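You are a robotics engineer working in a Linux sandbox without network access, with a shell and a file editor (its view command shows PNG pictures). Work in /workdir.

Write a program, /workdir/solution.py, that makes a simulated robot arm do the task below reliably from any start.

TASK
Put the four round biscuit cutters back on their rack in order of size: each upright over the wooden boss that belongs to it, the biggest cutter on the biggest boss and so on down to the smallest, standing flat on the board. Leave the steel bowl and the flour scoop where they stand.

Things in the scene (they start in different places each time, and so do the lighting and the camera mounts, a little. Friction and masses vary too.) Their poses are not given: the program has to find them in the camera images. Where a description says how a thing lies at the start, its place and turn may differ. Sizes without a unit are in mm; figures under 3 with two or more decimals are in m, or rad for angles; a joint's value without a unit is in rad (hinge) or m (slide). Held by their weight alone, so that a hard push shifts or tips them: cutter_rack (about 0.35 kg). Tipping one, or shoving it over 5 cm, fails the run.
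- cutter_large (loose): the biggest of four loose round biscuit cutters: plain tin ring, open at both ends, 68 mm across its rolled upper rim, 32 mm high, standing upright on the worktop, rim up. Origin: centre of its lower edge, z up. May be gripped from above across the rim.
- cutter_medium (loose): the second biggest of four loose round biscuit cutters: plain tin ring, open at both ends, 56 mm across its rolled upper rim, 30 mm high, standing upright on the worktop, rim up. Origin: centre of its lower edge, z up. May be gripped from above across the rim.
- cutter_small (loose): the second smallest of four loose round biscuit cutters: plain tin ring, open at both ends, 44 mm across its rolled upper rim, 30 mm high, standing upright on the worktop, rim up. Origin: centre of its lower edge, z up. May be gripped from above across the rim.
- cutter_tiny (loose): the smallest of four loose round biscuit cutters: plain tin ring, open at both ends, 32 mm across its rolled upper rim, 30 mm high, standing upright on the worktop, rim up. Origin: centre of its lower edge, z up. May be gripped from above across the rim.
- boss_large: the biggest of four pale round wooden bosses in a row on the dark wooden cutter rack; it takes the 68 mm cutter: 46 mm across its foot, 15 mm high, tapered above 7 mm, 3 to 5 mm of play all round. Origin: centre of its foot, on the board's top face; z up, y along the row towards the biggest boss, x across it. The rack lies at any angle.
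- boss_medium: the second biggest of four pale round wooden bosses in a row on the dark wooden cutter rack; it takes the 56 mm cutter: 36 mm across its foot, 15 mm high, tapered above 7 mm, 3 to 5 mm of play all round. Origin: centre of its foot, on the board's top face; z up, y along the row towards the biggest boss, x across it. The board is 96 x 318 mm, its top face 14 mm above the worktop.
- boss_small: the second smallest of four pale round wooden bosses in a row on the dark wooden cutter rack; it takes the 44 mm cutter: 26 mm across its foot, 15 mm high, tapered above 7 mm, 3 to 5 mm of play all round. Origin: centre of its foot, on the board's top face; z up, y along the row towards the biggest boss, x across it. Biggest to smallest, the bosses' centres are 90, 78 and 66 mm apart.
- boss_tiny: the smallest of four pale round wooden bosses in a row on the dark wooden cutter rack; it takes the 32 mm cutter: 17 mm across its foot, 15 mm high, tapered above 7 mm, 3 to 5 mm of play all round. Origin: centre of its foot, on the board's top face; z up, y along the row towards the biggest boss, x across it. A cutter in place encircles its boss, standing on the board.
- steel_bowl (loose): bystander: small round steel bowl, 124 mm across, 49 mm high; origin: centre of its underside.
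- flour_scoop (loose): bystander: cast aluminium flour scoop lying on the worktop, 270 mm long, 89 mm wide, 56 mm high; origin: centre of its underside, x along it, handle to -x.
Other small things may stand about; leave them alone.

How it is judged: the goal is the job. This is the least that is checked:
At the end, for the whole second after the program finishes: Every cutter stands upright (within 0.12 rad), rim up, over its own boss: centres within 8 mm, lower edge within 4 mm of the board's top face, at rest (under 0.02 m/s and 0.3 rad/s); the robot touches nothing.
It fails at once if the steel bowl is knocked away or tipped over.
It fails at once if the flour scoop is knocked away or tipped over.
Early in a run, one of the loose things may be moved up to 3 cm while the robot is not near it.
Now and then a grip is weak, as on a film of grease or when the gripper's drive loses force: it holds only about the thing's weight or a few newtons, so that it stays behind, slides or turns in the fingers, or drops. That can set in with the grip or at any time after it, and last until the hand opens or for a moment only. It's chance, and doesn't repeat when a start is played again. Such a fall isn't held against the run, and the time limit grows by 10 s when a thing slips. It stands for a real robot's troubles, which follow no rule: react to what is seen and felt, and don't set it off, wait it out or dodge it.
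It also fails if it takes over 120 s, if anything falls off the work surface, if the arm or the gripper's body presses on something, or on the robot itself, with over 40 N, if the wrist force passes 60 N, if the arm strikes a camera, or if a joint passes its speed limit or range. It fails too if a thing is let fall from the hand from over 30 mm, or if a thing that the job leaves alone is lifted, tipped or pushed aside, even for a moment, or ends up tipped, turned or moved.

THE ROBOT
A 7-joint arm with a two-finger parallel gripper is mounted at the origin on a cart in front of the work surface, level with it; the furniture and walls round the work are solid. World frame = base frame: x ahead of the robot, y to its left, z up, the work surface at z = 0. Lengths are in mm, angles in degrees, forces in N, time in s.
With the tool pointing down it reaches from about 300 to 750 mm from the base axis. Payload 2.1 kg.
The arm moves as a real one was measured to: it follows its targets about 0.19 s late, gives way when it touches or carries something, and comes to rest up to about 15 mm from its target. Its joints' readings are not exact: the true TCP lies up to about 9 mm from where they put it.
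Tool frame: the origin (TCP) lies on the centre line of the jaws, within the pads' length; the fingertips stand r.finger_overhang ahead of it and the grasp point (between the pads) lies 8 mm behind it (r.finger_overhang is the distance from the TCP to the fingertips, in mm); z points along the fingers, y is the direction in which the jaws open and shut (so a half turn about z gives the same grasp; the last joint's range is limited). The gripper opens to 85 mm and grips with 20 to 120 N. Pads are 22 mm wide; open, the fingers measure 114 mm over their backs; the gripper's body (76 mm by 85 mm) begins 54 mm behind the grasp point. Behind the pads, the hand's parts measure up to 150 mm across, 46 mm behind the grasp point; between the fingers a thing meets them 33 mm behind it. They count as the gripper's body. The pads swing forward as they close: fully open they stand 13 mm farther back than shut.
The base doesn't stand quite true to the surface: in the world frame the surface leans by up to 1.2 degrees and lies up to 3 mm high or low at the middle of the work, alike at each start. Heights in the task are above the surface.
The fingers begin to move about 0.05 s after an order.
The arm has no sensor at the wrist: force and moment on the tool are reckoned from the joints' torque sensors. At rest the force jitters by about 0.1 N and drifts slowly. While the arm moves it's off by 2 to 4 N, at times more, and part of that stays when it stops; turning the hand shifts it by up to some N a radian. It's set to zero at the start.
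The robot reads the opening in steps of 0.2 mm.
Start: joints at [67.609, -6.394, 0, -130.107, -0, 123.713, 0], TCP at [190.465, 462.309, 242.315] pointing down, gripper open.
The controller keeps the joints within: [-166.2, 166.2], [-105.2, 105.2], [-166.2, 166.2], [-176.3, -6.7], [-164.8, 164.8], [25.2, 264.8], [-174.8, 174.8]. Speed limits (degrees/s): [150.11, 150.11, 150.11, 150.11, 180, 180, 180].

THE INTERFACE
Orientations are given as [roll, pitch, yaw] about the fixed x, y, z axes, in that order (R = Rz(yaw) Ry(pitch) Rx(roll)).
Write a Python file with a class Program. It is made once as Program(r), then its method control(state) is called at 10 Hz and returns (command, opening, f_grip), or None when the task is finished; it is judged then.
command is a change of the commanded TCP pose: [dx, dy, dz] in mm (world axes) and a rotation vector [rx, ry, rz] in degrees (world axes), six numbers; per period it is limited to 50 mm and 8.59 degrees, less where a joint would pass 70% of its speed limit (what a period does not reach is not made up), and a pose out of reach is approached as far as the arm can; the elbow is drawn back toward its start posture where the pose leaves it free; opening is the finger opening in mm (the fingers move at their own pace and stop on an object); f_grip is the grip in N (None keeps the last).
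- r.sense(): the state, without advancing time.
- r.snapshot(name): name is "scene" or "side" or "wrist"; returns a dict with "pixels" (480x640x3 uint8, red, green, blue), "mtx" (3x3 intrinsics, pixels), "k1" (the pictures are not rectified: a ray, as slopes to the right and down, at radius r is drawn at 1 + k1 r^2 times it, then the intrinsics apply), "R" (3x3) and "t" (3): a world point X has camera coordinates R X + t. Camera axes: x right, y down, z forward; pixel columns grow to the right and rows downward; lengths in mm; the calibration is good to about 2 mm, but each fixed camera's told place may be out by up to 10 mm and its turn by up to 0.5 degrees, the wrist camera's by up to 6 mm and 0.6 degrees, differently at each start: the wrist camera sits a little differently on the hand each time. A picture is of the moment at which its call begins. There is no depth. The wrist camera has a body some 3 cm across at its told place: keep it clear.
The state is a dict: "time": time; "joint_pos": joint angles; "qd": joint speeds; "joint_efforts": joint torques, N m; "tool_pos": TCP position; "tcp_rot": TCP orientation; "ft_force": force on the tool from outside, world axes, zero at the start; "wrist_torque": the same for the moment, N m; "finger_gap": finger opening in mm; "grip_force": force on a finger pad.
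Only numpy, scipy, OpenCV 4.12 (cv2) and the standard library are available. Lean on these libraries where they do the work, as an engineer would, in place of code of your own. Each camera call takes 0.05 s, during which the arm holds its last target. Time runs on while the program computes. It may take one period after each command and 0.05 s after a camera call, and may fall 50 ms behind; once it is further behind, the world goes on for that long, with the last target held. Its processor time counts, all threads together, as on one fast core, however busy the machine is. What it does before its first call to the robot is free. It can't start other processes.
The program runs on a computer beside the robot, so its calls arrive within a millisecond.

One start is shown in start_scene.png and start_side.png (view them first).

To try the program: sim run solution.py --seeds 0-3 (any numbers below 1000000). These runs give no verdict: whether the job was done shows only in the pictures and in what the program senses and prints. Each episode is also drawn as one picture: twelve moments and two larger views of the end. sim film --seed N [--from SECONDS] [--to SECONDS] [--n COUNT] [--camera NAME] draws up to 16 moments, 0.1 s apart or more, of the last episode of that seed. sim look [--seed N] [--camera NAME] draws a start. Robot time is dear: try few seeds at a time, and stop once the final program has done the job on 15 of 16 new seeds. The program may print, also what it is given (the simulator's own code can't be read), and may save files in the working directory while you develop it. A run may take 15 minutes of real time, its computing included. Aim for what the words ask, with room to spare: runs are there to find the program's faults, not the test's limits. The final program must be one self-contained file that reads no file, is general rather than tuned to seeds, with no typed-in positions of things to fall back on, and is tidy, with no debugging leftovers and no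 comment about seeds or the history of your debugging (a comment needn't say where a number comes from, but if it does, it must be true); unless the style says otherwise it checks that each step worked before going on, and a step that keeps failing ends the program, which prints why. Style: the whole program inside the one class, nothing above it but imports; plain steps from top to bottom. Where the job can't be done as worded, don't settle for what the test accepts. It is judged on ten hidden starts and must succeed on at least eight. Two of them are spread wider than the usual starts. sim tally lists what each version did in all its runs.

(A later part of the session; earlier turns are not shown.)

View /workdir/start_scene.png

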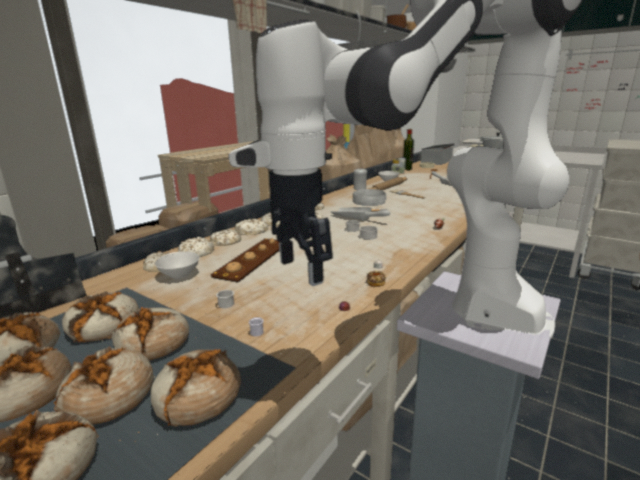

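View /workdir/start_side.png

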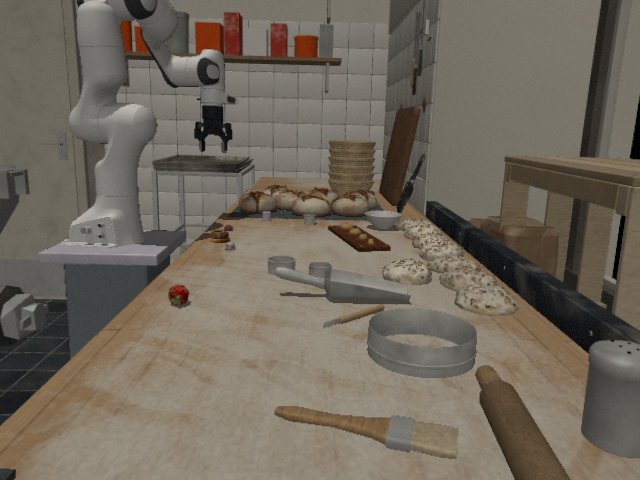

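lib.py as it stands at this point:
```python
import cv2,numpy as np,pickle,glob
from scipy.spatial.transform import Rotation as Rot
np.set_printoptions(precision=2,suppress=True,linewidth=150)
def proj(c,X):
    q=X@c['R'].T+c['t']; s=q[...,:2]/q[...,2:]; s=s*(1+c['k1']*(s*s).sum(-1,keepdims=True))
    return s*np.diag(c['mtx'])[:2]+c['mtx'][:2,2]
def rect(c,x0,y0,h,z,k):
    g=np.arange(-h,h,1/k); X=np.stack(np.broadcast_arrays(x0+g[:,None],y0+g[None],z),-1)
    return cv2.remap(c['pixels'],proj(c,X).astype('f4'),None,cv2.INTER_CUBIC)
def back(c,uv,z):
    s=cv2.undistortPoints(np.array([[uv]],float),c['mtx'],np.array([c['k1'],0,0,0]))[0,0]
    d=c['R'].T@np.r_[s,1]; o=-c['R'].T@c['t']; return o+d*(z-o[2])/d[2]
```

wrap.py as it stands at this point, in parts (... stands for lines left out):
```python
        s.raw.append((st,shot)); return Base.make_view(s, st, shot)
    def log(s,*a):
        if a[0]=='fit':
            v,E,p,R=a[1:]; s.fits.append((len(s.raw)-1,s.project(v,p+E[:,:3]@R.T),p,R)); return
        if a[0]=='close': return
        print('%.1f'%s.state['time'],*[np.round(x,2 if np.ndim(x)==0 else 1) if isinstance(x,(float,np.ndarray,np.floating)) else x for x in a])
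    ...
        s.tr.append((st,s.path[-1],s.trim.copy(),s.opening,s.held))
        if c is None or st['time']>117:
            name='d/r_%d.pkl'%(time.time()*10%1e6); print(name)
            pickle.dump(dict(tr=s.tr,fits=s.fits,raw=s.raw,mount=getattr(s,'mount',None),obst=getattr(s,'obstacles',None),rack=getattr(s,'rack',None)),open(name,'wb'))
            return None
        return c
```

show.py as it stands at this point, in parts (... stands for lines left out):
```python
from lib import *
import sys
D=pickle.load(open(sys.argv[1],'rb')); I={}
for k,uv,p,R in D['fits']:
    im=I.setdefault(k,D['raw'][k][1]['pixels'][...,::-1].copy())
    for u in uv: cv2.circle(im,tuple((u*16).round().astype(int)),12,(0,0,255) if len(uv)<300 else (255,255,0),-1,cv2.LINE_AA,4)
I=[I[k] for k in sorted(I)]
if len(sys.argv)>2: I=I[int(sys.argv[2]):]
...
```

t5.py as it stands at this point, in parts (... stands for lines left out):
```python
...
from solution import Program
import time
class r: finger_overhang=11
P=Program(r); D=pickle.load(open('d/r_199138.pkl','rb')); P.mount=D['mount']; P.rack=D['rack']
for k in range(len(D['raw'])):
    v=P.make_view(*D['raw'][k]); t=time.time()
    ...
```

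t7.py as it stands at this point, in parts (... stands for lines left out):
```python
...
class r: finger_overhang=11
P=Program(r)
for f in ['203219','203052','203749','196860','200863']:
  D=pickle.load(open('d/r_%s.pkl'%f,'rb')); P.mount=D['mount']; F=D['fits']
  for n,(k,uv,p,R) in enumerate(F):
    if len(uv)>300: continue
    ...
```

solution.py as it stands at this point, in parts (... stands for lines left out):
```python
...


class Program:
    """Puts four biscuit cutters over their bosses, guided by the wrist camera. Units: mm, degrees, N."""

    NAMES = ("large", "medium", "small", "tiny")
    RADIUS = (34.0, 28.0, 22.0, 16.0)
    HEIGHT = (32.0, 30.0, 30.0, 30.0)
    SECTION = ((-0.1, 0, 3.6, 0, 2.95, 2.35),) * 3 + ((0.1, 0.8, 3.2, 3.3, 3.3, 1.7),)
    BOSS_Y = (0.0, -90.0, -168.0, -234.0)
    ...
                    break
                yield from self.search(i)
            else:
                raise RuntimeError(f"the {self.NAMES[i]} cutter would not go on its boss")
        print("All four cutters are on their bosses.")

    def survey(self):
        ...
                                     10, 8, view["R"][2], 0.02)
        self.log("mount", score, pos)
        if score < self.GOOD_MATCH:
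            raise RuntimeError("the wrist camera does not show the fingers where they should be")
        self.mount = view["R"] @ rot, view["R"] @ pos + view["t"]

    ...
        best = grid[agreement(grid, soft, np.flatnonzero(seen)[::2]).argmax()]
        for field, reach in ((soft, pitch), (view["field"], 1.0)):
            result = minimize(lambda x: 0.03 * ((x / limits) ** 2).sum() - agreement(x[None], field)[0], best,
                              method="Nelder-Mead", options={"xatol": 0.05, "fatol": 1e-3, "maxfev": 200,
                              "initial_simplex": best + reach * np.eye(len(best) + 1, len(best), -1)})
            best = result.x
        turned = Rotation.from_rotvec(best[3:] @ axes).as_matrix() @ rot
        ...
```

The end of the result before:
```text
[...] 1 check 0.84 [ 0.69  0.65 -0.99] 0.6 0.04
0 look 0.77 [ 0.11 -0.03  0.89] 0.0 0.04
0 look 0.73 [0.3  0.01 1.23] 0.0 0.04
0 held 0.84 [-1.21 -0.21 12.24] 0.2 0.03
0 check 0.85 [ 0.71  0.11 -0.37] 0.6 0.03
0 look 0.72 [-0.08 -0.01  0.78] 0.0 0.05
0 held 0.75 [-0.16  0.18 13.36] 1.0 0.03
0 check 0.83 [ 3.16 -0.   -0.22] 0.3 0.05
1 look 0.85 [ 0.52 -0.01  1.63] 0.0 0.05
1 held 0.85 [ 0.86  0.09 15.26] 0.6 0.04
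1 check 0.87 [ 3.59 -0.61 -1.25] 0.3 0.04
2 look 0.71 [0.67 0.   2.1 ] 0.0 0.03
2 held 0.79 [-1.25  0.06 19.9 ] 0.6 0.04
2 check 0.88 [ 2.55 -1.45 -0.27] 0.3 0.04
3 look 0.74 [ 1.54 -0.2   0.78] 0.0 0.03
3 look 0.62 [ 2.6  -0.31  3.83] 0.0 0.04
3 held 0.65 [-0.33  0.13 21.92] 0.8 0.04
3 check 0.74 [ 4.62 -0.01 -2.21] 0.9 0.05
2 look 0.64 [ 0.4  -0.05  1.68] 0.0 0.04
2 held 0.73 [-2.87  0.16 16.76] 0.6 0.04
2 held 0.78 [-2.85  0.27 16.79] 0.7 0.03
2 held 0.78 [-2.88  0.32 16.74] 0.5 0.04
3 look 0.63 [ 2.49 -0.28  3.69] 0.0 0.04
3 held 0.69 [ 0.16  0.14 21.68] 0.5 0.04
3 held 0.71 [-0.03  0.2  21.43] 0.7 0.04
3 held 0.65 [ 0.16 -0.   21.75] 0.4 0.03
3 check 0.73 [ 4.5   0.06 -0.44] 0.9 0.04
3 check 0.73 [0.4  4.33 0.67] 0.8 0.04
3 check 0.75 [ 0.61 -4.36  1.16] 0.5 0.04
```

```bash
cd /workdir; cat > solution.py <<'E'
import cv2
import numpy as np
from scipy.optimize import minimize
from scipy.spatial import cKDTree
from scipy.spatial.transform import Rotation


class Program:
    """Puts four biscuit cutters over their bosses, guided by the wrist camera.

    Things are located by matching models of their edges to the pictures. The steps are generators that
    yield one command per period. Units are mm, degrees and N; index i runs from the biggest cutter down.
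    """

    NAMES = ("large", "medium", "small", "tiny")
    RADIUS = (34.0, 28.0, 22.0, 16.0)
    HEIGHT = (32.0, 30.0, 30.0, 30.0)
    # Measured in pictures: inset and drop of the rim's outer edge, the same of its inner edge,
    # and the insets of the foot's inner and outer edges.
    SECTION = ((-0.1, 0, 3.6, 0, 2.95, 2.35),) * 3 + ((0.1, 0.8, 3.2, 3.3, 3.3, 1.7),)
    BOSS_RADIUS = (23.0, 18.0, 13.0, 8.5)
    BOSS_Y = (0.0, -90.0, -168.0, -234.0)  # along the row, from the biggest boss
    BOARD_MIDDLE = -108.0                  # likewise
    BOARD_TOP = 14.0
    UP = np.array([0.0, 0.0, 1.0])
    CELL = 1.5         # grid pitch of the top-down map
    LOOK = 90.0        # height of the TCP over a cutter for a close look
    CARRY = 68.0       # height of a carried cutter's foot: clear of the scoop, the bowl and racked cutters
    GRIP = 40.0
    GOOD_MATCH = 0.5   # share of a model's edges that must show in the picture

    class Slip(Exception):
        """The cutter in the hand is gone or no longer firmly held."""

    def __init__(self, r):
        self.r = r
        self.overhang = r.finger_overhang
        xs, ys = np.arange(220, 820, self.CELL), np.arange(-560, 560, self.CELL)
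        self.plan = np.stack(np.broadcast_arrays(xs[:, None], ys[None], 0.0), -1).astype(np.float32)
        self.mount = None    # the camera's pose on the hand
        self.rack = None     # (position of the biggest boss, rotation)
        self.cutters = {}    # index: (position of the foot, rotation), as last seen
        self.held = None     # index of the cutter in the hand
        self.in_hand = None  # its pose in the tool frame
        self.carrying = False
        self.opening = 85.0
        self.steps = self.job()

    def control(self, state):
        self.state = state
        try:
            return next(self.steps, None)
        except RuntimeError as reason:
            print("Stopped:", reason)
            return None

    def log(self, *a):  #DEV
        pass  #DEV

    # ------------------------------------------------------------------ the job

    def job(self):
        self.start_motion()
        yield from self.survey(range(4))
        # Far end first, so that the bosses under the camera are still bare.
        for i in sorted(range(4), key=lambda k: -self.boss(k) @ self.hand(self.rack_yaw())[:, 0]):
            yield from self.locate(i)
            for _ in range(5):
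                try:
                    yield from self.pick(i)
                    yield from self.place(i)
                except self.Slip as what:
                    print(f"The {self.NAMES[i]} cutter {what}; trying again.")
                    yield from self.recover(i)
                yield from self.locate(i)
                if self.seated(i):
                    break
            else:
                raise RuntimeError(f"the {self.NAMES[i]} cutter would not go on its boss")
        print("All four cutters are on their bosses.")

    def survey(self, wanted):
        """Sweeps the camera over the worktop until the rack and the wanted cutters have been seen."""
        views = []
        for x, direction in ((425, 1), (540, -1), (350, 1)):
            shots = []
            for y in np.linspace(360, -390, 7)[::direction]:
                yield from self.move([x, y, 380], 0, speed=400)
                yield from self.come_to_rest(100)
                shots.append((self.r.sense(), self.r.snapshot("wrist")))
            self.mount = self.mount or self.find_mount(shots)
            views += [self.make_view(*shot) for shot in shots]
            self.rack = self.rack or self.find_rack(views)
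            if self.rack:
                self.find_cutters(views, [i for i in wanted if i not in self.cutters])
                if len(self.cutters) == 4:
                    self.clutter = self.find_clutter(views)
                    return
        missing = [f"{self.NAMES[i]} cutter" for i in wanted if i not in self.cutters] if self.rack else ["rack"]
        raise RuntimeError("cannot find the " + ", ".join(missing))

    def locate(self, i):
        """Measures a cutter's pose from close by, searching ever wider if it is not where it was."""
        self.opening = 85.0
        if (yield from self.inspect(i)):
            return
        for shift in ([0, 0], [40, 50], [40, -50]):
            if (yield from self.search(i, shift)) and (yield from self.inspect(i)):
                return
        del self.cutters[i]
        yield from self.survey([i])
        if not (yield from self.inspect(i)):
            raise RuntimeError(f"the {self.NAMES[i]} cutter does not show clearly from close by")

    def inspect(self, i):
        """Looks down on a cutter until it shows clearly, right below the hand."""
        for shift in ([0, 0], [25, 30], [25, -30]):
            pos, rot = self.cutters[i]
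            yaw = self.rack_yaw() if self.on_rack(pos, 0) else self.grasp_yaw(i)
            yield from self.move(self.middle(i) + self.hand(yaw) @ [*shift, 15 - self.LOOK], yaw, speed=400)
            view = yield from self.look(but=i)
            score, seen, rot = self.match_cutter(view, i, pos, rot, 45, 18, np.eye(3)[:2])
            self.log("look", i, score, seen, seen - pos, self.tilt(rot), yaw)  #DEV
            if score < self.GOOD_MATCH - 0.15:
                return False
            if score > self.GOOD_MATCH:
                self.cutters[i] = seen, rot
                if self.on_rack(seen, 40):
                    self.hide_cutter(view, i, seen, rot)
                    self.match_rack(view, i)
                if np.linalg.norm(seen - pos) < 20:
                    return True
        return False

    def search(self, i, shift):
        """Looks from higher up for a cutter that may have fallen, in any attitude."""
        near = self.cutters[i][0]
        near = np.r_[near[:2], self.rack[0][2] - self.BOARD_TOP / 2]
        yaw = self.bearing(near)
        yield from self.move(near + self.hand(yaw) @ [20 + shift[0], shift[1], -190], yaw, speed=300)
        view = yield from self.look(but=i)
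        fits = []
        for tilt, count in ((0, 1), (25, 6), (55, 8), (90, 12), (180, 1)):
            rise = self.HEIGHT[i] / 2 * abs(np.cos(np.radians(tilt))) + self.RADIUS[i] * np.sin(np.radians(tilt))
            for heading in np.linspace(0, 360, count, endpoint=False):
                rot = Rotation.from_euler("yz", [tilt, heading], degrees=True).as_matrix()
                pos = near + rise * self.UP - rot[:, 2] * self.HEIGHT[i] / 2
                fits.append(self.match_cutter(view, i, pos, rot, 85, 15, np.eye(3) - np.outer(rot[:, 2], rot[:, 2])))
        score, pos, rot = max(fits, key=lambda fit: fit[0])
        self.log("search", i, score, pos, self.tilt(rot), [(round(f[0], 2), round(self.tilt(f[2]))) for f in sorted(fits, key=lambda f: -f[0])[:6]])  #DEV
        if score > self.GOOD_MATCH - 0.05:
            self.cutters[i] = pos, rot
            return True
        return False

    def pick(self, i):
        """Grips a cutter across its wall, leaning the hand if the cutter leans, and lifts it."""
        pos, rot = self.cutters[i]
        tilt, yaw, width = self.tilt(rot), self.grasp_yaw(i), 2 * self.RADIUS[i]
        if tilt > 135:
            raise RuntimeError(f"the {self.NAMES[i]} cutter lies upside down")
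        lean = -self.righting(rot) * (0 if tilt < 6 else max(0.5, min(1, 30 / tilt)))
        back = -self.hand(yaw, lean)[:, 2]
        grasp = self.middle(i) + back * (self.tip(width) - (5 if tilt < 45 else 2))
        self.opening = min(85.0, width + 22)
        yield from self.move(grasp + back * (30 if tilt < 45 else 15 + self.RADIUS[i]), yaw, lean, speed=120)
        yield from self.settle(2.0)
        if (yield from self.move(grasp, yaw, lean, speed=60, guard=8)):
            raise self.Slip("could not be reached")
        yield from self.settle(2.0, 5)
        self.opening = 0.0
        for _ in range(15):
            gap = self.state["finger_gap"]
            yield from self.wait(1)
            if gap < width + 3 and abs(gap - self.state["finger_gap"]) < 0.5:
                break
        tcp, hand = self.pose(self.state)
        if tilt < 6:
            rot = np.eye(3)
        self.in_hand = hand.T @ (pos - tcp) * [1, 0, 1], hand.T @ rot
        self.log("gripped", hand.T @ (pos - tcp), self.state["finger_gap"], self.state["grip_force"])  #DEV
        self.held, self.carrying = i, True
        lowest = pos[2] - self.RADIUS[i] * np.sin(np.radians(tilt))
        yield from self.move(grasp + (self.table() + self.CARRY - lowest) * self.UP, yaw, lean, speed=150)

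    def place(self, i):
        """Carries the cutter over its boss, lines the two up in one picture and lowers it onto the board."""
        if np.linalg.norm(self.holding(self.boss(i), self.rack_yaw())[2]) > 25:
            raise self.Slip("has to be stood up first")
        yield from self.move(*self.holding(self.boss(i) + (self.CARRY - self.BOARD_TOP) * self.UP, self.rack_yaw()),
                             speed=250)
        self.carrying = False
        for _ in range(5):
            aim = self.boss(i)
            yield from self.move(*self.holding(aim + 36 * self.UP, self.rack_yaw()), speed=100)
            view = yield from self.look(but=i)
            self.match_held(view, i)
            if not self.match_rack(view, i) or np.linalg.norm(self.boss(i) - aim) > 15:
                continue
            yield from self.move(*self.holding(self.boss(i) + 21 * self.UP, self.rack_yaw()), speed=80)
            yield from self.settle(1.0)
            yield from self.move(*self.holding(self.boss(i) - 3 * self.UP, self.rack_yaw()), speed=35, guard=6)
            self.log("down", self.held_pose()[0] - self.boss(i), self.state["ft_force"])  #DEV
            if (self.held_pose()[0] - self.boss(i))[2] < 5:
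                yield from self.release(i)
                return
        yield from self.move(*self.holding(self.boss(i) + (self.CARRY - self.BOARD_TOP) * self.UP, self.rack_yaw()))
        raise self.Slip("would not go down over its boss")

    def recover(self, i):
        """Stands whatever is still between the fingers on a free spot of the worktop."""
        self.carrying = False
        if self.held is None:
            yield from self.back_off()
            return
        self.held = None
        pos, rot = self.held_pose()
        if self.state["grip_force"] > self.GRIP / 3 or self.state["finger_gap"] < 2 * self.RADIUS[i] - 10:
            yield from self.wait(6)
        if self.state["finger_gap"] < 3:
            self.cutters[i] = np.r_[pos[:2], self.rack[0][2] if self.on_rack(pos, 0) else self.table()], np.eye(3)
            yield from self.back_off()
            return
        yaw = self.path[-1][3]
        askew = np.linalg.norm(self.holding(pos, yaw)[2]) > 25
        spot = self.free_spot(i, 160 if askew else self.RADIUS[i] + 55)
        if askew or np.linalg.norm((spot - pos)[:2]) > 45:
            yield from self.move(*self.holding(spot + (self.CARRY + 25 * askew) * self.UP, yaw), speed=150)
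        yield from self.move(*self.holding(spot + 10 * self.UP, yaw), speed=120)
        yield from self.move(*self.holding(spot - 4 * self.UP, yaw), speed=40, guard=5)
        yield from self.release(i)

    def release(self, i):
        self.cutters[i] = self.held_pose()[0], np.eye(3)
        self.held = None
        self.opening = min(85.0, 2 * self.RADIUS[i] + 20)
        yield from self.wait(4)
        yield from self.back_off()

    def back_off(self):
        """Draws the hand back along its fingers, then up to the height of a close look."""
        pos, yaw, lean = self.path[-1][:3], self.path[-1][3], self.path[-1][4:]
        if np.linalg.norm(lean) > 6:
            pos = pos - 45 * self.hand(yaw, lean)[:, 2]
            yield from self.move(pos, yaw, lean, speed=100)
        yield from self.move([*pos[:2], max(pos[2], self.rack[0][2] + self.LOOK)], yaw, speed=150)

    def seated(self, i):
        pos, rot = self.cutters[i]
        offset = pos - self.boss(i)
        self.log("seated?", offset, self.tilt(rot))  #DEV
        return np.hypot(*offset[:2]) < 7 and abs(offset[2]) < 4 and self.tilt(rot) < 5

    # ------------------------------------------------------------------ geometry and planning

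    @staticmethod
    def hand(yaw, lean=(0, 0, 0)):
        """Rotation of the hand when pointing down at a yaw and then leant by a rotation vector."""
        down = Rotation.from_euler("xz", [180, yaw], degrees=True)
        return (Rotation.from_rotvec(lean, degrees=True) * down).as_matrix()

    @staticmethod
    def pose(state):
        return np.array(state["tool_pos"]), Rotation.from_euler("xyz", state["tcp_rot"], degrees=True).as_matrix()

    @staticmethod
    def turn(start, end):
        return Rotation.from_matrix(end @ start.T).as_rotvec(degrees=True)

    @staticmethod
    def bearing(vector):
        return np.degrees(np.arctan2(vector[1], vector[0]))

    @staticmethod
    def tilt(rot):
        return np.degrees(np.arccos(np.clip(rot[2, 2], -1, 1)))

    def righting(self, rot):
        """Rotation vector that stands a thing upright."""
        axis = np.cross(rot[:, 2], self.UP)
        return axis * self.tilt(rot) / (np.linalg.norm(axis) + 1e-9)

    def tip(self, gap):
        """How far the fingertips stand ahead of the TCP at an opening."""
        return self.overhang - 13 * (gap / 85) ** 2

    def table(self):
        return self.rack[0][2] - self.BOARD_TOP

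    def boss(self, i):
        return self.rack[0] + self.rack[1][:, 1] * self.BOSS_Y[i]

    def middle(self, i):
        pos, rot = self.cutters[i]
        return pos + rot[:, 2] * self.HEIGHT[i] / 2

    def on_rack(self, points, margin):
        local = np.abs((points - self.rack[0]) @ self.rack[1] - [0, self.BOARD_MIDDLE, 0])
        return (local[..., 0] < 48 + margin) & (local[..., 1] < 159 + margin)

    def rack_yaw(self):
        """The yaw with the jaws across the row and the camera on the robot's side."""
        row = self.rack[1][:, 1]
        return self.bearing(row if row @ self.outward > 0 else -row)

    def held_pose(self):
        tcp, hand = self.pose(self.state)
        return tcp + hand @ self.in_hand[0], hand @ self.in_hand[1]

    def holding(self, foot, yaw):
        """TCP position, yaw and lean that hold the cutter upright with its foot at a point."""
        lean = self.righting(self.hand(yaw) @ self.in_hand[1])
        lean = lean * (np.linalg.norm(lean) > 3)
        return foot - self.hand(yaw, lean) @ self.in_hand[0], yaw, lean

    def obstacles(self, i, with_board):
        """Points on the worktop that the fingers must keep away from while handling a cutter."""
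        parts = [self.circle(self.middle(k), self.RADIUS[k], 400) for k in self.cutters if k != i]
        parts += [self.circle(self.boss(k), self.BOSS_RADIUS[k], 100) for k in range(4)]
        if with_board:
            parts.append(self.plan[::2, ::2][self.on_rack(self.plan[::2, ::2], 0)])
        return np.vstack([part[:, :2] for part in parts] + [self.clutter])

    def grasp_yaw(self, i):
        """The yaw that leaves the fingers most room; on a leaning cutter the jaws lie along its tilt axis."""
        middle, rot = self.middle(i), self.cutters[i][1]
        points = self.obstacles(i, not self.on_rack(middle, 0)) - middle[:2]
        points = points[np.linalg.norm(points, axis=1) < 150]

        def cost(yaw):
            hand = self.hand(yaw)
            across, along = np.abs(points @ hand[:2, :2]).T
            room = np.hypot(np.maximum(across - 14, 0), np.maximum(along - self.RADIUS[i] - 30, 0))
            return np.exp(-room / 8).sum() + abs(yaw - self.rack_yaw()) / 20 + 3000 * (hand[:, 1] @ rot[:, 2]) ** 2

        return min(self.bearing(middle) + np.arange(-90, 91, 5), key=cost)

    def free_spot(self, i, room):
        """The nearest place to stand the held cutter on: where it stood, or bare worktop with room around."""
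        here, (stood, rot) = self.path[-1][:2], self.cutters[i]
        spots = self.plan[::8, ::8].reshape(-1, 3)[:, :2]
        reach = np.linalg.norm(spots, axis=1)
        spots = spots[(reach > 380) & (reach < 660) & (spots[:, 0] > 340) & (np.abs(spots[:, 1]) < 380)]
        clear = cKDTree(self.obstacles(i, True)).query(spots)[0]
        spots = np.insert(spots[clear >= min(room, clear.max() - 10)], 2, self.table(), axis=1)
        if self.tilt(rot) < 6 and not self.on_rack(stood, 0):
            spots = np.vstack([spots, stood])
        return spots[np.linalg.norm(spots[:, :2] - here, axis=1).argmin()]

    # ------------------------------------------------------------------ motion

    def start_motion(self):
        self.sent = self.pose(self.state)
        self.path = [np.r_[self.sent[0], self.state["tcp_rot"][2], 0, 0, 0]] * 4  # latest goals: position, yaw, lean
        self.trim = np.zeros(6)

    def tick(self, goal):
        """Sends one period's command, then checks the grip. A slow integral term trims out joint friction."""
        pos, rot = self.pose(self.state)
        due = self.path[-3]
        if np.abs(np.diff(self.path, axis=0)).max() < 9:
            error = np.r_[due[:3] - pos, self.turn(rot, self.hand(due[3], due[4:]))]
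            limit = np.array([20, 20, 20, 3, 3, 3])
            self.trim = np.clip(self.trim + 0.25 * error, -limit, limit)
        else:
            self.trim *= 0.8
        self.path = self.path[1:] + [goal]
        target = (goal[:3] + self.trim[:3],
                  Rotation.from_rotvec(self.trim[3:], degrees=True).as_matrix() @ self.hand(goal[3], goal[4:]))
        command = np.r_[target[0] - self.sent[0], self.turn(self.sent[1], target[1])]
        self.sent = target
        yield command, self.opening, self.GRIP
        i = self.held
        if i is not None and self.state["finger_gap"] < 2 * self.RADIUS[i] - 10:
            raise self.Slip("slipped from the fingers")
        if self.carrying and self.state["grip_force"] < self.GRIP / 4:
            if np.linalg.norm(self.free_spot(i, self.RADIUS[i] + 55)[:2] - goal[:2]) < 25:
                raise self.Slip("is only weakly held")

    def move(self, pos, yaw, lean=(0, 0, 0), speed=200, guard=None):
        """Moves in a straight line. With a guard force it stops, and returns True, on meeting something below."""
        start, end = self.path[-1], np.r_[pos, yaw, lean]
        seconds = max(np.linalg.norm((end - start)[:3]) / speed, np.linalg.norm((end - start)[3:]) / 70)
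        ramp = 1 if guard else 3
        cruise = max(ramp, int(np.ceil(10 * seconds)))
        shares = np.cumsum(np.convolve(np.ones(cruise), np.ones(ramp))) / (cruise * ramp)
        force = self.state["ft_force"][2]
        for share in np.r_[shares, [1.0] * (4 if guard else 0)]:
            yield from self.tick(start + share * (end - start))
            if guard and self.state["ft_force"][2] - force > guard:
                self.path = [np.r_[self.state["tool_pos"], self.path[-1][3:]]] * 4
                self.trim[2] = max(self.trim[2], 0)
                return True
        return False

    def wait(self, periods):
        for _ in range(periods):
            yield from self.tick(self.path[-1])

    def come_to_rest(self, speed=15):
        for _ in range(12):
            pos, rot = self.pose(self.state)
            yield from self.wait(1)
            now, turned = self.pose(self.state)
            if max(np.linalg.norm(now - pos), 3 * np.linalg.norm(self.turn(rot, turned))) < 0.1 * speed:
                return

    def settle(self, tolerance, periods=12):
        for _ in range(periods):
            before = self.state["tool_pos"]
            yield from self.wait(1)
            error = (self.state["tool_pos"] - self.path[-1][:3]) * [1, 1, 0.5]
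            if max(np.linalg.norm(error), np.linalg.norm(self.state["tool_pos"] - before)) < tolerance:
                return

    # ------------------------------------------------------------------ pictures

    def look(self, but):
        """A view taken at rest, with all cutters but one blanked out."""
        yield from self.come_to_rest()
        view = self.make_view(self.r.sense(), self.r.snapshot("wrist"))
        for k, (pos, rot) in self.cutters.items():
            if k != but:
                self.hide_cutter(view, k, pos, rot)
        return view

    def make_view(self, state, shot):
        """A picture with its corrected camera pose and its edge field, the fingers blanked out."""
        pos, rot = self.pose(state)
        cam = self.mount[0] @ rot.T
        view = dict(shot, R=cam, t=self.mount[1] - cam @ pos, pos=pos, rot=rot)
        view["eye"] = -cam.T @ view["t"]
        view["usable"] = np.pad(np.ones((469, 634), np.float32), ((3, 8), (3, 3)))
        view["field"] = self.edge_field(view["pixels"], view["usable"])
        half, tip = state["finger_gap"] / 2, self.tip(state["finger_gap"])
        boxes = ((11, (half, half + 8), (0, 40)), (14, (half + 2, half + 18), (14, 40)), (20, (half - 4, 75), (42, 60)))
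        for side in (-1, 1):
            for wide, ys, zs in boxes:
                box = np.array([[x, side * y, tip - z] for x in (-wide, wide) for y in ys for z in zs])
                self.hide(view, pos + box @ rot.T)
        return view

    def hide(self, view, points):
        hull = cv2.convexHull(self.project(view, points).round().astype(np.int32))
        for layer in (view["usable"], view["field"]):
            cv2.fillConvexPoly(layer, hull, 0)
            cv2.polylines(layer, [hull], True, 0, 5)

    def hide_cutter(self, view, i, pos, rot):
        outline = np.vstack([self.circle([0, 0, z], self.RADIUS[i], 24) for z in (0, self.HEIGHT[i])])
        points = pos + outline[:, :3] @ rot.T
        if (points @ view["R"][2] + view["t"][2]).min() > 50:
            self.hide(view, points)

    @staticmethod
    def project(view, points):
        q = points @ view["R"].T + view["t"]
        slope = np.clip(q[..., :2] / np.maximum(q[..., 2:], 1.0), -1.0, 1.0)
        slope = slope * (1 + view["k1"] * (slope ** 2).sum(-1, keepdims=True))
        return (slope * np.diag(view["mtx"])[:2] + view["mtx"][:2, 2]).astype(np.float32)

    def top_down(self, view, image, height):
        return cv2.remap(image, self.project(view, self.plan + height * self.UP), None, cv2.INTER_LINEAR)

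    @staticmethod
    def edge_field(pixels, usable):
        """Cosine and sine of twice the gradient's direction, near unit length on an edge whatever its contrast."""
        colour = cv2.transform(cv2.GaussianBlur(pixels.astype(np.float32), (0, 0), 0.9),
                               np.array([[0.33, 0.33, 0.33], [1.0, 0.0, -1.0], [0.6, -0.6, 0.0]]))
        gx, gy = cv2.Sobel(colour, -1, 1, 0, scale=0.125), cv2.Sobel(colour, -1, 0, 1, scale=0.125)
        xx, yy, xy = (cv2.transform(g, np.ones((1, 3))) for g in (gx * gx, gy * gy, gx * gy))
        strength = np.sqrt(xx + yy) + 1e-6
        faint = 0.3 + 0.008 * cv2.blur(colour[..., 0], (15, 15))
        weight = usable / (strength * (cv2.dilate(strength, np.ones((5, 5))) + faint))
        return cv2.merge([(xx - yy) * weight, 2 * xy * weight])

    # ------------------------------------------------------------------ edge models: rows of point and tangent

    @staticmethod
    def circle(centre, radius, count):
        a = np.linspace(0, 2 * np.pi, count, endpoint=False)
        c, s = np.cos(a), np.sin(a)
        return np.c_[radius * c, radius * s, 0 * a, -s, c, 0 * a] + np.r_[centre, 0, 0, 0]

    @staticmethod
    def line(start, end, count):
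        along = np.subtract(end, start) / np.linalg.norm(np.subtract(end, start))
        return np.c_[np.linspace(start, end, count), np.tile(along, (count, 1))]

    def finger_edges(self, gap):
        parts, z = [], self.tip(gap)
        for side in (-1, 1):
            inner, outer = side * gap / 2, side * (gap / 2 + 7.5)
            parts += [self.line([-11, inner, z], [-11, outer, z], 30), self.line([-10, inner, z], [4, inner, z], 30),
                      self.line([-11, outer, z - 1], [-11, outer, z - 16], 15)]
        return np.vstack(parts)

    def cutter_edges(self, i, eye):
        """The edges of a cutter that show from a point given in the cutter's own frame."""
        radius, height = self.RADIUS[i], self.HEIGHT[i]
        lip, lip_drop, bore, bore_drop, inside, outside = self.SECTION[i]
        foot = self.circle([0, 0, 0], radius - inside, 72)
        facing = ((eye - foot[:, :3]) * foot[:, :3])[:, :2].sum(1) > 0
        foot[facing] = self.circle([0, 0, 0], radius - outside, 72)[facing]
        parts = [self.circle([0, 0, height - lip_drop], radius - lip, 60), foot]
        if eye[2] > height:
            parts.append(self.circle([0, 0, height - bore_drop], radius - bore, 60))
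        wall, away = radius - outside, np.linalg.norm(eye[:2])
        if away > 1.5 * radius:
            for side in (-1, 1):
                angle = np.arctan2(eye[1], eye[0]) + side * np.arccos(wall / away)
                x, y = wall * np.cos(angle), wall * np.sin(angle)
                count = 2 + int(20 * away / np.linalg.norm(eye))
                parts.append(self.line([x, y, 1], [x, y, 0.75 * height], count))
        edges = np.vstack(parts)
        points, rays = edges[:, :3], eye - edges[:, :3]
        inward = -(points * rays)[:, :2].sum(1)
        at_wall = points[:, 2] + rays[:, 2] * 2 * inward / (rays[:, :2] ** 2).sum(1)
        behind_wall = (inward > 1) & (at_wall > -1) & (at_wall < height + 1)
        at_rim = np.linalg.norm(points[:, :2] + rays[:, :2] * ((height - points[:, 2:]) / rays[:, 2:]), axis=1)
        under_rim = (eye[2] > height) & (points[:, 2] < 0.8 * height) & (np.abs(at_rim - radius + 1.75) < 2.25)
        return edges[~behind_wall & ~under_rim]

    def rack_edges(self, origin):
        """Scribed circles, boss tops, pins, corner studs and outline, about a point on the row."""
        parts = []
        for y, scribed, top in zip(self.BOSS_Y, (30.4, 24.5, 18.4, 13.3), (18, 13, 8, 4.5)):
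            parts += [self.circle([0, y, 0], scribed + d, 40) for d in (-0.9, 0.9)]
            parts += [self.circle([0, y, 15], top, 20), self.circle([0, y, 15], 3, 16)]
        for side in (-1, 1):
            parts += [self.circle([36 * side, y, 0.5], 3.5, 16) for y in (41, -257)]
            parts.append(self.line([48 * side, 45, -2.5], [48 * side, -261, -2.5], 40))
        parts += [self.line([-42, y, -2], [42, y, -2], 12) for y in (51, -267)]
        return np.vstack(parts) - [0, origin, 0, 0, 0, 0]

    # ------------------------------------------------------------------ matching

    def match(self, view, edges, pos, rot, across, depth, axes=(), swing=0.05):
        """Fits an edge model to a view and returns score, position and rotation.

        The model may shift by `across` in x and y and by `depth` along the line of sight, and turn by `swing`
        radians about the given axes. Each of these is scaled so that a unit step moves edges about a pixel.
        """
        arm = edges[:, :3] @ rot.T
        uv = self.project(view, pos + arm)
        seen = cv2.remap(view["usable"], uv[None], None, cv2.INTER_NEAREST)[0] > 0
        if seen.sum() < 30:
            return 0.0, pos, rot
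        tangent = self.project(view, pos + arm + edges[:, 3:] @ rot.T) - uv
        angle = 2 * np.arctan2(tangent[:, 1], tangent[:, 0])
        wanted = -np.c_[np.cos(angle), np.sin(angle)].astype(np.float32)
        ray, size = pos - view["eye"], np.sqrt(edges[:, :3].var(0).sum())
        pixel = np.linalg.norm(ray) / view["mtx"][0, 0]
        slides = np.array([[1, 0, 0], [0, 1, 0], ray / size]) * pixel
        axes = np.reshape(axes, (-1, 3)) * pixel / size
        moves = list(slides) + [np.cross(axis, arm) for axis in axes]
        jacobian = np.array([self.project(view, pos + arm + move) - uv for move in moves])
        limits = np.r_[across, across, depth * size / np.linalg.norm(ray), [swing * size] * len(axes)] / pixel

        def agreement(steps, field, pick=slice(None)):
            at = uv[pick] + np.tensordot(steps.astype(np.float32), jacobian[:, pick], 1)
            return cv2.remap(field, at, None, cv2.INTER_LINEAR).reshape(len(steps), -1) @ wanted[pick].ravel()

        def cost(step, field):
            return 0.02 * ((step / limits) ** 2).sum() - agreement(step[None], field)[0] / seen.sum()

        pitch = max(1.2, limits[0] / 35)
        soft = cv2.GaussianBlur(view["field"], (0, 0), 0.7 * pitch)
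        best = np.zeros(len(limits))
        for most in ([35, 35, 2, 0, 0, 0], [0, 0, 0, 6, 6, 6]):
            counts = np.minimum(np.ceil(limits / pitch), most[:len(limits)]).astype(int)
            spans = [np.arange(-n, n + 1) * limit / max(n, 1) for n, limit in zip(counts, limits)]
            grid = best + np.stack(np.meshgrid(*spans), -1).reshape(-1, len(limits))
            best = grid[agreement(grid, soft, np.flatnonzero(seen)[::2]).argmax()]
        for field, reach in ((soft, pitch), (view["field"], 1.0)):
            simplex = best + reach * np.eye(len(best) + 1, len(best), -1)
            best = minimize(cost, best, (field,), "Nelder-Mead",
                            options={"xatol": 0.05, "fatol": 1e-3, "maxfev": 250, "initial_simplex": simplex}).x
        score = agreement(best[None], view["field"])[0] / max(seen.sum(), 110)
        return float(score), pos + best[:3] @ slides, Rotation.from_rotvec(best[3:] @ axes).as_matrix() @ rot

    def match_cutter(self, view, i, pos, rot, across, depth, axes):
        """Finds a cutter at the given attitude, then refines the attitude too."""
        pivot = 0.8 * self.HEIGHT[i]
        for reach, free, swing in ((across, (), 0), (min(across, 8), axes, 0.3), (1.5, axes, 0.15)):
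            edges = self.cutter_edges(i, rot.T @ (view["eye"] - pos)) - [0, 0, pivot, 0, 0, 0]
            score, pos, rot = self.match(view, edges, pos + pivot * rot[:, 2], rot, reach, depth, free, swing)
            pos = pos - pivot * rot[:, 2]
        self.log("fit", view, self.cutter_edges(i, rot.T @ (view["eye"] - pos)), pos, rot, score)  #DEV
        return score, pos, rot

    def match_held(self, view, i):
        """Measures how the cutter sits in the fingers, and blanks it out."""
        pos, rot = view["pos"] + view["rot"] @ self.in_hand[0], view["rot"] @ self.in_hand[1]
        score, pos, rot = self.match_cutter(view, i, pos, rot, 15, 15, view["rot"][:, 1])
        self.log("held", score, view["rot"].T @ (pos - view["pos"]), self.tilt(rot))  #DEV
        if score < self.GOOD_MATCH - 0.1:
            raise self.Slip("has shifted in the fingers")
        self.in_hand = view["rot"].T @ (pos - view["pos"]), view["rot"].T @ rot
        self.hide_cutter(view, i, pos, rot)

    def match_rack(self, view, i):
        """Measures the rack afresh around one boss; returns whether it showed clearly."""
        edges = self.rack_edges(self.BOSS_Y[i])
        _, pos, rot = self.match(view, edges, self.boss(i), self.rack[1], 40, 12, self.UP, 0.1)
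        score, pos, rot = self.match(view, edges, pos, rot, 4, 8, np.eye(3), 0.03)
        self.log("fit", view, edges, pos, rot, score)  #DEV
        self.log("rack", score, pos, pos - self.boss(i))  #DEV
        if score < self.GOOD_MATCH:
            return False
        rot = Rotation.from_euler("z", self.bearing(rot[:, 0]), degrees=True).as_matrix()
        self.rack = pos - rot[:, 1] * self.BOSS_Y[i], rot
        return True

    # ------------------------------------------------------------------ reading the survey

    def find_mount(self, shots):
        """Corrects the camera's told pose on the hand by the fingertips, which stay sharp in the mean picture."""
        state, shot = shots[-1]
        pos, rot = self.pose(state)
        view = dict(shot, R=shot["R"] @ rot, t=shot["R"] @ pos + shot["t"], usable=np.ones((480, 640), np.float32))
        view["eye"] = -view["R"].T @ view["t"]
        view["field"] = self.edge_field(np.mean([s["pixels"] for _, s in shots], 0), view["usable"])
        edges, pos, rot = self.finger_edges(state["finger_gap"]), np.zeros(3), np.eye(3)
        for reach in (14, 2):
            score, pos, rot = self.match(view, edges, pos, rot, reach, 10, view["R"][2], 0.02)
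        self.log("mount", score, pos)  #DEV
        if score < self.GOOD_MATCH:
            raise RuntimeError("the wrist camera does not show the fingers where they should be")
        return view["R"] @ rot, view["R"] @ pos + view["t"]

    def find_rack(self, views):
        """Takes the reddish patches of the top-down map, biggest first, and tries the rack on each both ways."""
        red = seen = 0
        for view in views:
            rgb = cv2.blur(view["pixels"], (3, 3)).astype(np.float32) + 2
            board = (rgb[..., 0] > 1.35 * rgb[..., 1]) & (rgb[..., 0] > 1.8 * rgb[..., 2])
            red = red + self.top_down(view, board * view["usable"], self.BOARD_TOP)
            seen = seen + self.top_down(view, view["usable"], self.BOARD_TOP)
        mask = cv2.morphologyEx((red > 0.5 * seen + 0.1).astype(np.uint8), cv2.MORPH_CLOSE, np.ones((5, 5)))
        patches = cv2.findContours(mask, cv2.RETR_EXTERNAL, cv2.CHAIN_APPROX_SIMPLE)[0]
        for patch in sorted(patches, key=cv2.contourArea, reverse=True)[:3]:
            corners = cv2.boxPoints(cv2.minAreaRect(self.plan[patch[:, 0, 1], patch[:, 0, 0], :2].copy()))
            middle = np.r_[corners.mean(0), self.BOARD_TOP]
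            row = max(corners[1] - corners[0], corners[2] - corners[1], key=np.linalg.norm)
            fits = []
            for view in sorted(views, key=lambda v: np.linalg.norm(self.project(v, middle) - [320, 200]))[:2]:
                for quarter in (-90, 90):
                    rot = Rotation.from_euler("z", self.bearing(row) + quarter, degrees=True).as_matrix()
                    fits.append(self.match(view, self.rack_edges(self.BOARD_MIDDLE), middle, rot, 35, 15, self.UP, 0.1))
            score, pos, rot = max(fits, key=lambda fit: fit[0])
            self.log("rack0", score, pos)  #DEV
            if score > self.GOOD_MATCH - 0.1:
                self.outward = rot[:, 1] * np.sign(rot[:, 1] @ pos)
                return pos - self.BOARD_MIDDLE * rot[:, 1], rot
        return None

    def find_cutters(self, views, wanted):
        """Proposes rims by correlation in the top-down pictures and keeps the best whole fit of each size."""
        y, x = np.mgrid[-25:26, -25:26] * self.CELL
        angle = 2 * np.arctan2(y, x)
        off_rack = ~self.on_rack(self.plan, 5)
        candidates = []
        for view in views:
            usable = cv2.erode(self.top_down(view, view["usable"], 30), None)
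            left, top, width, height = cv2.boundingRect((usable > 0).astype(np.uint8))
            part = np.s_[top:top + height, left:left + width]
            field = self.edge_field(self.top_down(view, view["pixels"], 30)[part], usable[part])
            for i in wanted:
                band = sum(np.exp(-(np.hypot(x, y) - r) ** 2) for r in (self.RADIUS[i], self.RADIUS[i] - 3.5))
                rim = sum(cv2.filter2D(field[..., k], -1, band * wave(angle) / band.sum())
                          for k, wave in enumerate((np.cos, np.sin))) * off_rack[part]
                for _ in range(2):
                    _, peak, _, at = cv2.minMaxLoc(rim)
                    cv2.circle(rim, at, 10, 0, -1)
                    pos = self.plan[part][at[1], at[0]]
                    if peak > 0.33:
                        edges = self.cutter_edges(i, view["eye"] - pos)
                        candidates.append((i, *self.match(view, edges, pos, np.eye(3), 3, 15)))
        for i, score, pos, rot in sorted(candidates, key=lambda c: -c[1]):
            alone = all(np.linalg.norm(pos - other) > 35 for other, _ in self.cutters.values())
            if score > self.GOOD_MATCH and i not in self.cutters and alone:
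                self.cutters[i] = pos, rot
                self.log("found", i, score, pos)  #DEV

    def find_clutter(self, views):
        """Points where most views show an edge that belongs neither to the rack nor to a cutter."""
        votes = seen = 0
        for view in views:
            grey = np.log(cv2.GaussianBlur(view["pixels"][..., 1], (0, 0), 1) + np.float32(15))
            edges = (cv2.morphologyEx(grey, cv2.MORPH_GRADIENT, np.ones((5, 5))) > 0.17) * view["usable"]
            votes = votes + self.top_down(view, cv2.dilate(edges, np.ones((7, 7))) * view["usable"], 20)
            seen = seen + self.top_down(view, view["usable"], 20)
        points = self.plan[(votes > 0.6 * seen + 0.1) & ~self.on_rack(self.plan, 20)][:, :2]
        for i, (pos, _) in self.cutters.items():
            points = points[np.linalg.norm(points - pos[:2], axis=1) > self.RADIUS[i] + 22]
        return points
E
python3 - <<'E'
w=open('wrap.py').read()
w=w.replace("v,E,p,R=a[1:]; s.fits.append((len(s.raw)-1,s.project(v,p+E[:,:3]@R.T),p,R)); return","v,E,p,R,sc=a[1:]; s.fits.append((len(s.raw)-1,s.project(v,p+E[:,:3]@R.T),p,R,sc)); return").replace("'obstacles'","'clutter'").replace("rack=getattr","cut=s.cutters,rack=getattr")
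open('wrap.py','w').write(w)
s=open('show.py').read()
s=s.replace("for k,uv,p,R in D['fits']:","B={}\nfor f in D['fits']:\n    key=(f[0],len(f[1])>300)\n    if key not in B or f[4]>B[key][4]: B[key]=f\nfor k,uv,p,R,sc in B.values():")
s=s.replace("    for u in uv:","    cv2.putText(im,'%.1fs %.2f'%(D['raw'][k][0]['time'],sc),(5,20+25*(len(uv)>300)),0,.7,(0,255,0),2)\n    for u in uv:")
open('show.py','w').write(s)
E
cat > t9.py <<'E'
from lib import *
from solution import Program
import time
class r: finger_overhang=11
P=Program(r); P.log=lambda *a: a[0]!='fit' and print(*a)
def run(g):
    try:
        while True: next(g)
    except StopIteration as e: return e.value
D=pickle.load(open('d/r_199138.pkl','rb')); P.mount=D['mount']; P.rack=D['rack']
def nomove(*a,**k):
    return; yield
P.move=nomove
for k,i,near in [(16,2,[558,-40,10]),(17,2,[558,-40,10]),(18,2,[558,-40,10]),(9,2,[570,-300,0]),(9,1,[520,-350,0]),(9,3,[570,-300,0]),(17,3,[558,0,10])]:
    v=P.make_view(*D['raw'][k])
    def look(but):
        return v; yield
    P.look=look; P.cutters={i:(np.array(near,float),np.eye(3))}
    t=time.time(); print(k,i,'close',P.match_cutter(v,i,np.array(near,float),np.eye(3),45,18,np.eye(3)[:2])[0],time.time()-t)
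    t=time.time(); run(P.search(i,[0,0])); print(time.time()-t)
for f in ['203219','203052','203749','196860']:
    D=pickle.load(open('d/r_%s.pkl'%f,'rb')); P.cutters={}; t=time.time()
    P.mount=P.find_mount(D['raw'][:7]); V=[P.make_view(*s) for s in D['raw'][:7]]; P.rack=P.find_rack(V); P.find_cutters(V,range(4)); P.clutter=P.find_clutter(V); print(time.time()-t)
    im=np.full((600,1120,3),255,'u1')
    for p in P.obstacles(-1,True): cv2.circle(im,(int(p[1]+560),int(p[0]-220)),1,(0,0,0),-1)
    for i in range(4):
        y=P.grasp_yaw(i); d=P.hand(y)[:,1]*(P.RADIUS[i]+25); a,b=P.middle(i)+d,P.middle(i)-d
        cv2.line(im,(int(a[1]+560),int(a[0]-220)),(int(b[1]+560),int(b[0]-220)),(0,0,255),3)
    globals().setdefault('o',[]).append(im)
cv2.imwrite('m0.png',np.vstack([np.hstack(o[:2]),np.hstack(o[2:])]))
E
python3 t9.py
```

View /workdir/m0.png

```text
16 2 close 0.6135705801156851 0.11650228500366211
search 2 0.8665133302316725 [557.45 -42.48  18.57] 24.654128439793155 [(0.87, 25), (0.64, 30), (0.62, 23), (0.59, 36), (0.59, 179), (0.58, 11)]
1.995476484298706
17 2 close 0.38579143948025174 0.06304669380187988
search 2 0.4377460479736328 [571.42 -75.33  -6.43] 24.534683405605342 [(0.44, 25), (0.43, 29), (0.43, 30), (0.41, 122), (0.4, 178), (0.39, 6)]
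1.9990012645721436
18 2 close 0.41250959006688925 0.07904195785522461
search 2 0.7231490285773027 [559.37 -43.75  19.15] 24.295721264995333 [(0.72, 24), (0.47, 174), (0.43, 28), (0.41, 20), (0.37, 21), (0.36, 30)]
1.9382445812225342
9 2 close 0.5506569633270775 0.05548882484436035
search 2 0.5508097217069657 [ 580.54 -334.38   -5.31] 1.4857036686548375 [(0.55, 1), (0.41, 95), (0.41, 178), (0.4, 23), (0.37, 89), (0.35, 90)]
1.880361557006836
9 1 close 0.6542318108376493 0.06137847900390625
search 1 0.6542625855863764 [ 491.48 -383.44   -3.17] 1.3303932345385223 [(0.65, 1), (0.5, 177), (0.49, 19), (0.44, 27), (0.3, 39), (0.3, 25)]
1.9138479232788086
9 3 close 0.24585220839951064 0.05523490905761719
search 3 0.37235313415527344 [ 611.98 -236.66  -15.95] 83.77117478817595 [(0.37, 84), (0.36, 96), (0.35, 24), (0.34, 22), (0.34, 90), (0.34, 91)]
1.6529817581176758
17 3 close 0.548954290185271 0.06458520889282227
search 3 0.547809918721517 [563.61  10.52  -6.38] 26.733020347800426 [(0.55, 27), (0.51, 31), (0.49, 18), (0.48, 27), (0.48, 31), (0.43, 3)]
1.7978606224060059
mount 0.8013440958658854 [ 6.05 -1.27 -1.1 ]
rack0 0.6335562211048754 [566.38 -94.27  10.59]
found 0 0.7399045377164274 [553.01 287.89   2.55]
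found 3 0.6377027397913648 [393.43 240.83   4.52]
found 2 0.6112476390796703 [ 590.47 -341.74   -2.75]
found 1 0.593330865157278 [ 496.11 -388.31    1.73]
2.985586643218994
mount 0.7796607971191406 [ 5.2   4.61 -0.28]
rack0 0.6586399203578023 [663.44  45.    11.89]
found 1 0.6975507441255235 [554.17 260.85  -3.21]
found 0 0.6953028803286345 [403.96 192.36   2.55]
found 3 0.6059717510057532 [ 480.27 -330.59   -7.93]
found 2 0.5889664091594479 [ 601.74 -299.77   -0.64]
2.7540206909179688
mount 0.7984991455078125 [ 7.45 -0.27  1.3 ]
rack0 0.6268422573427611 [594.66  52.29  11.72]
found 3 0.6950639756344958 [475.01 306.99  -0.76]
found 1 0.666140611259101 [650.43 285.82   1.71]
found 2 0.6393755336496282 [ 475.76 -350.06   -0.62]
found 0 0.623386694460499 [ 640.85 -326.93   -2.6 ]
2.9100492000579834
mount 0.5378155008951823 [5.84 2.39 4.26]
rack0 0.6242011347903481 [471.1   14.29  16.89]
found 1 0.7665643749122848 [325.95 359.     4.06]
found 3 0.6966316016944679 [ 546.06 -320.14    2.98]
found 2 0.678673429862081 [ 417.09 -212.17    7.57]
found 0 0.6492966871995193 [647.75 280.02   5.57]
2.9628167152404785
```

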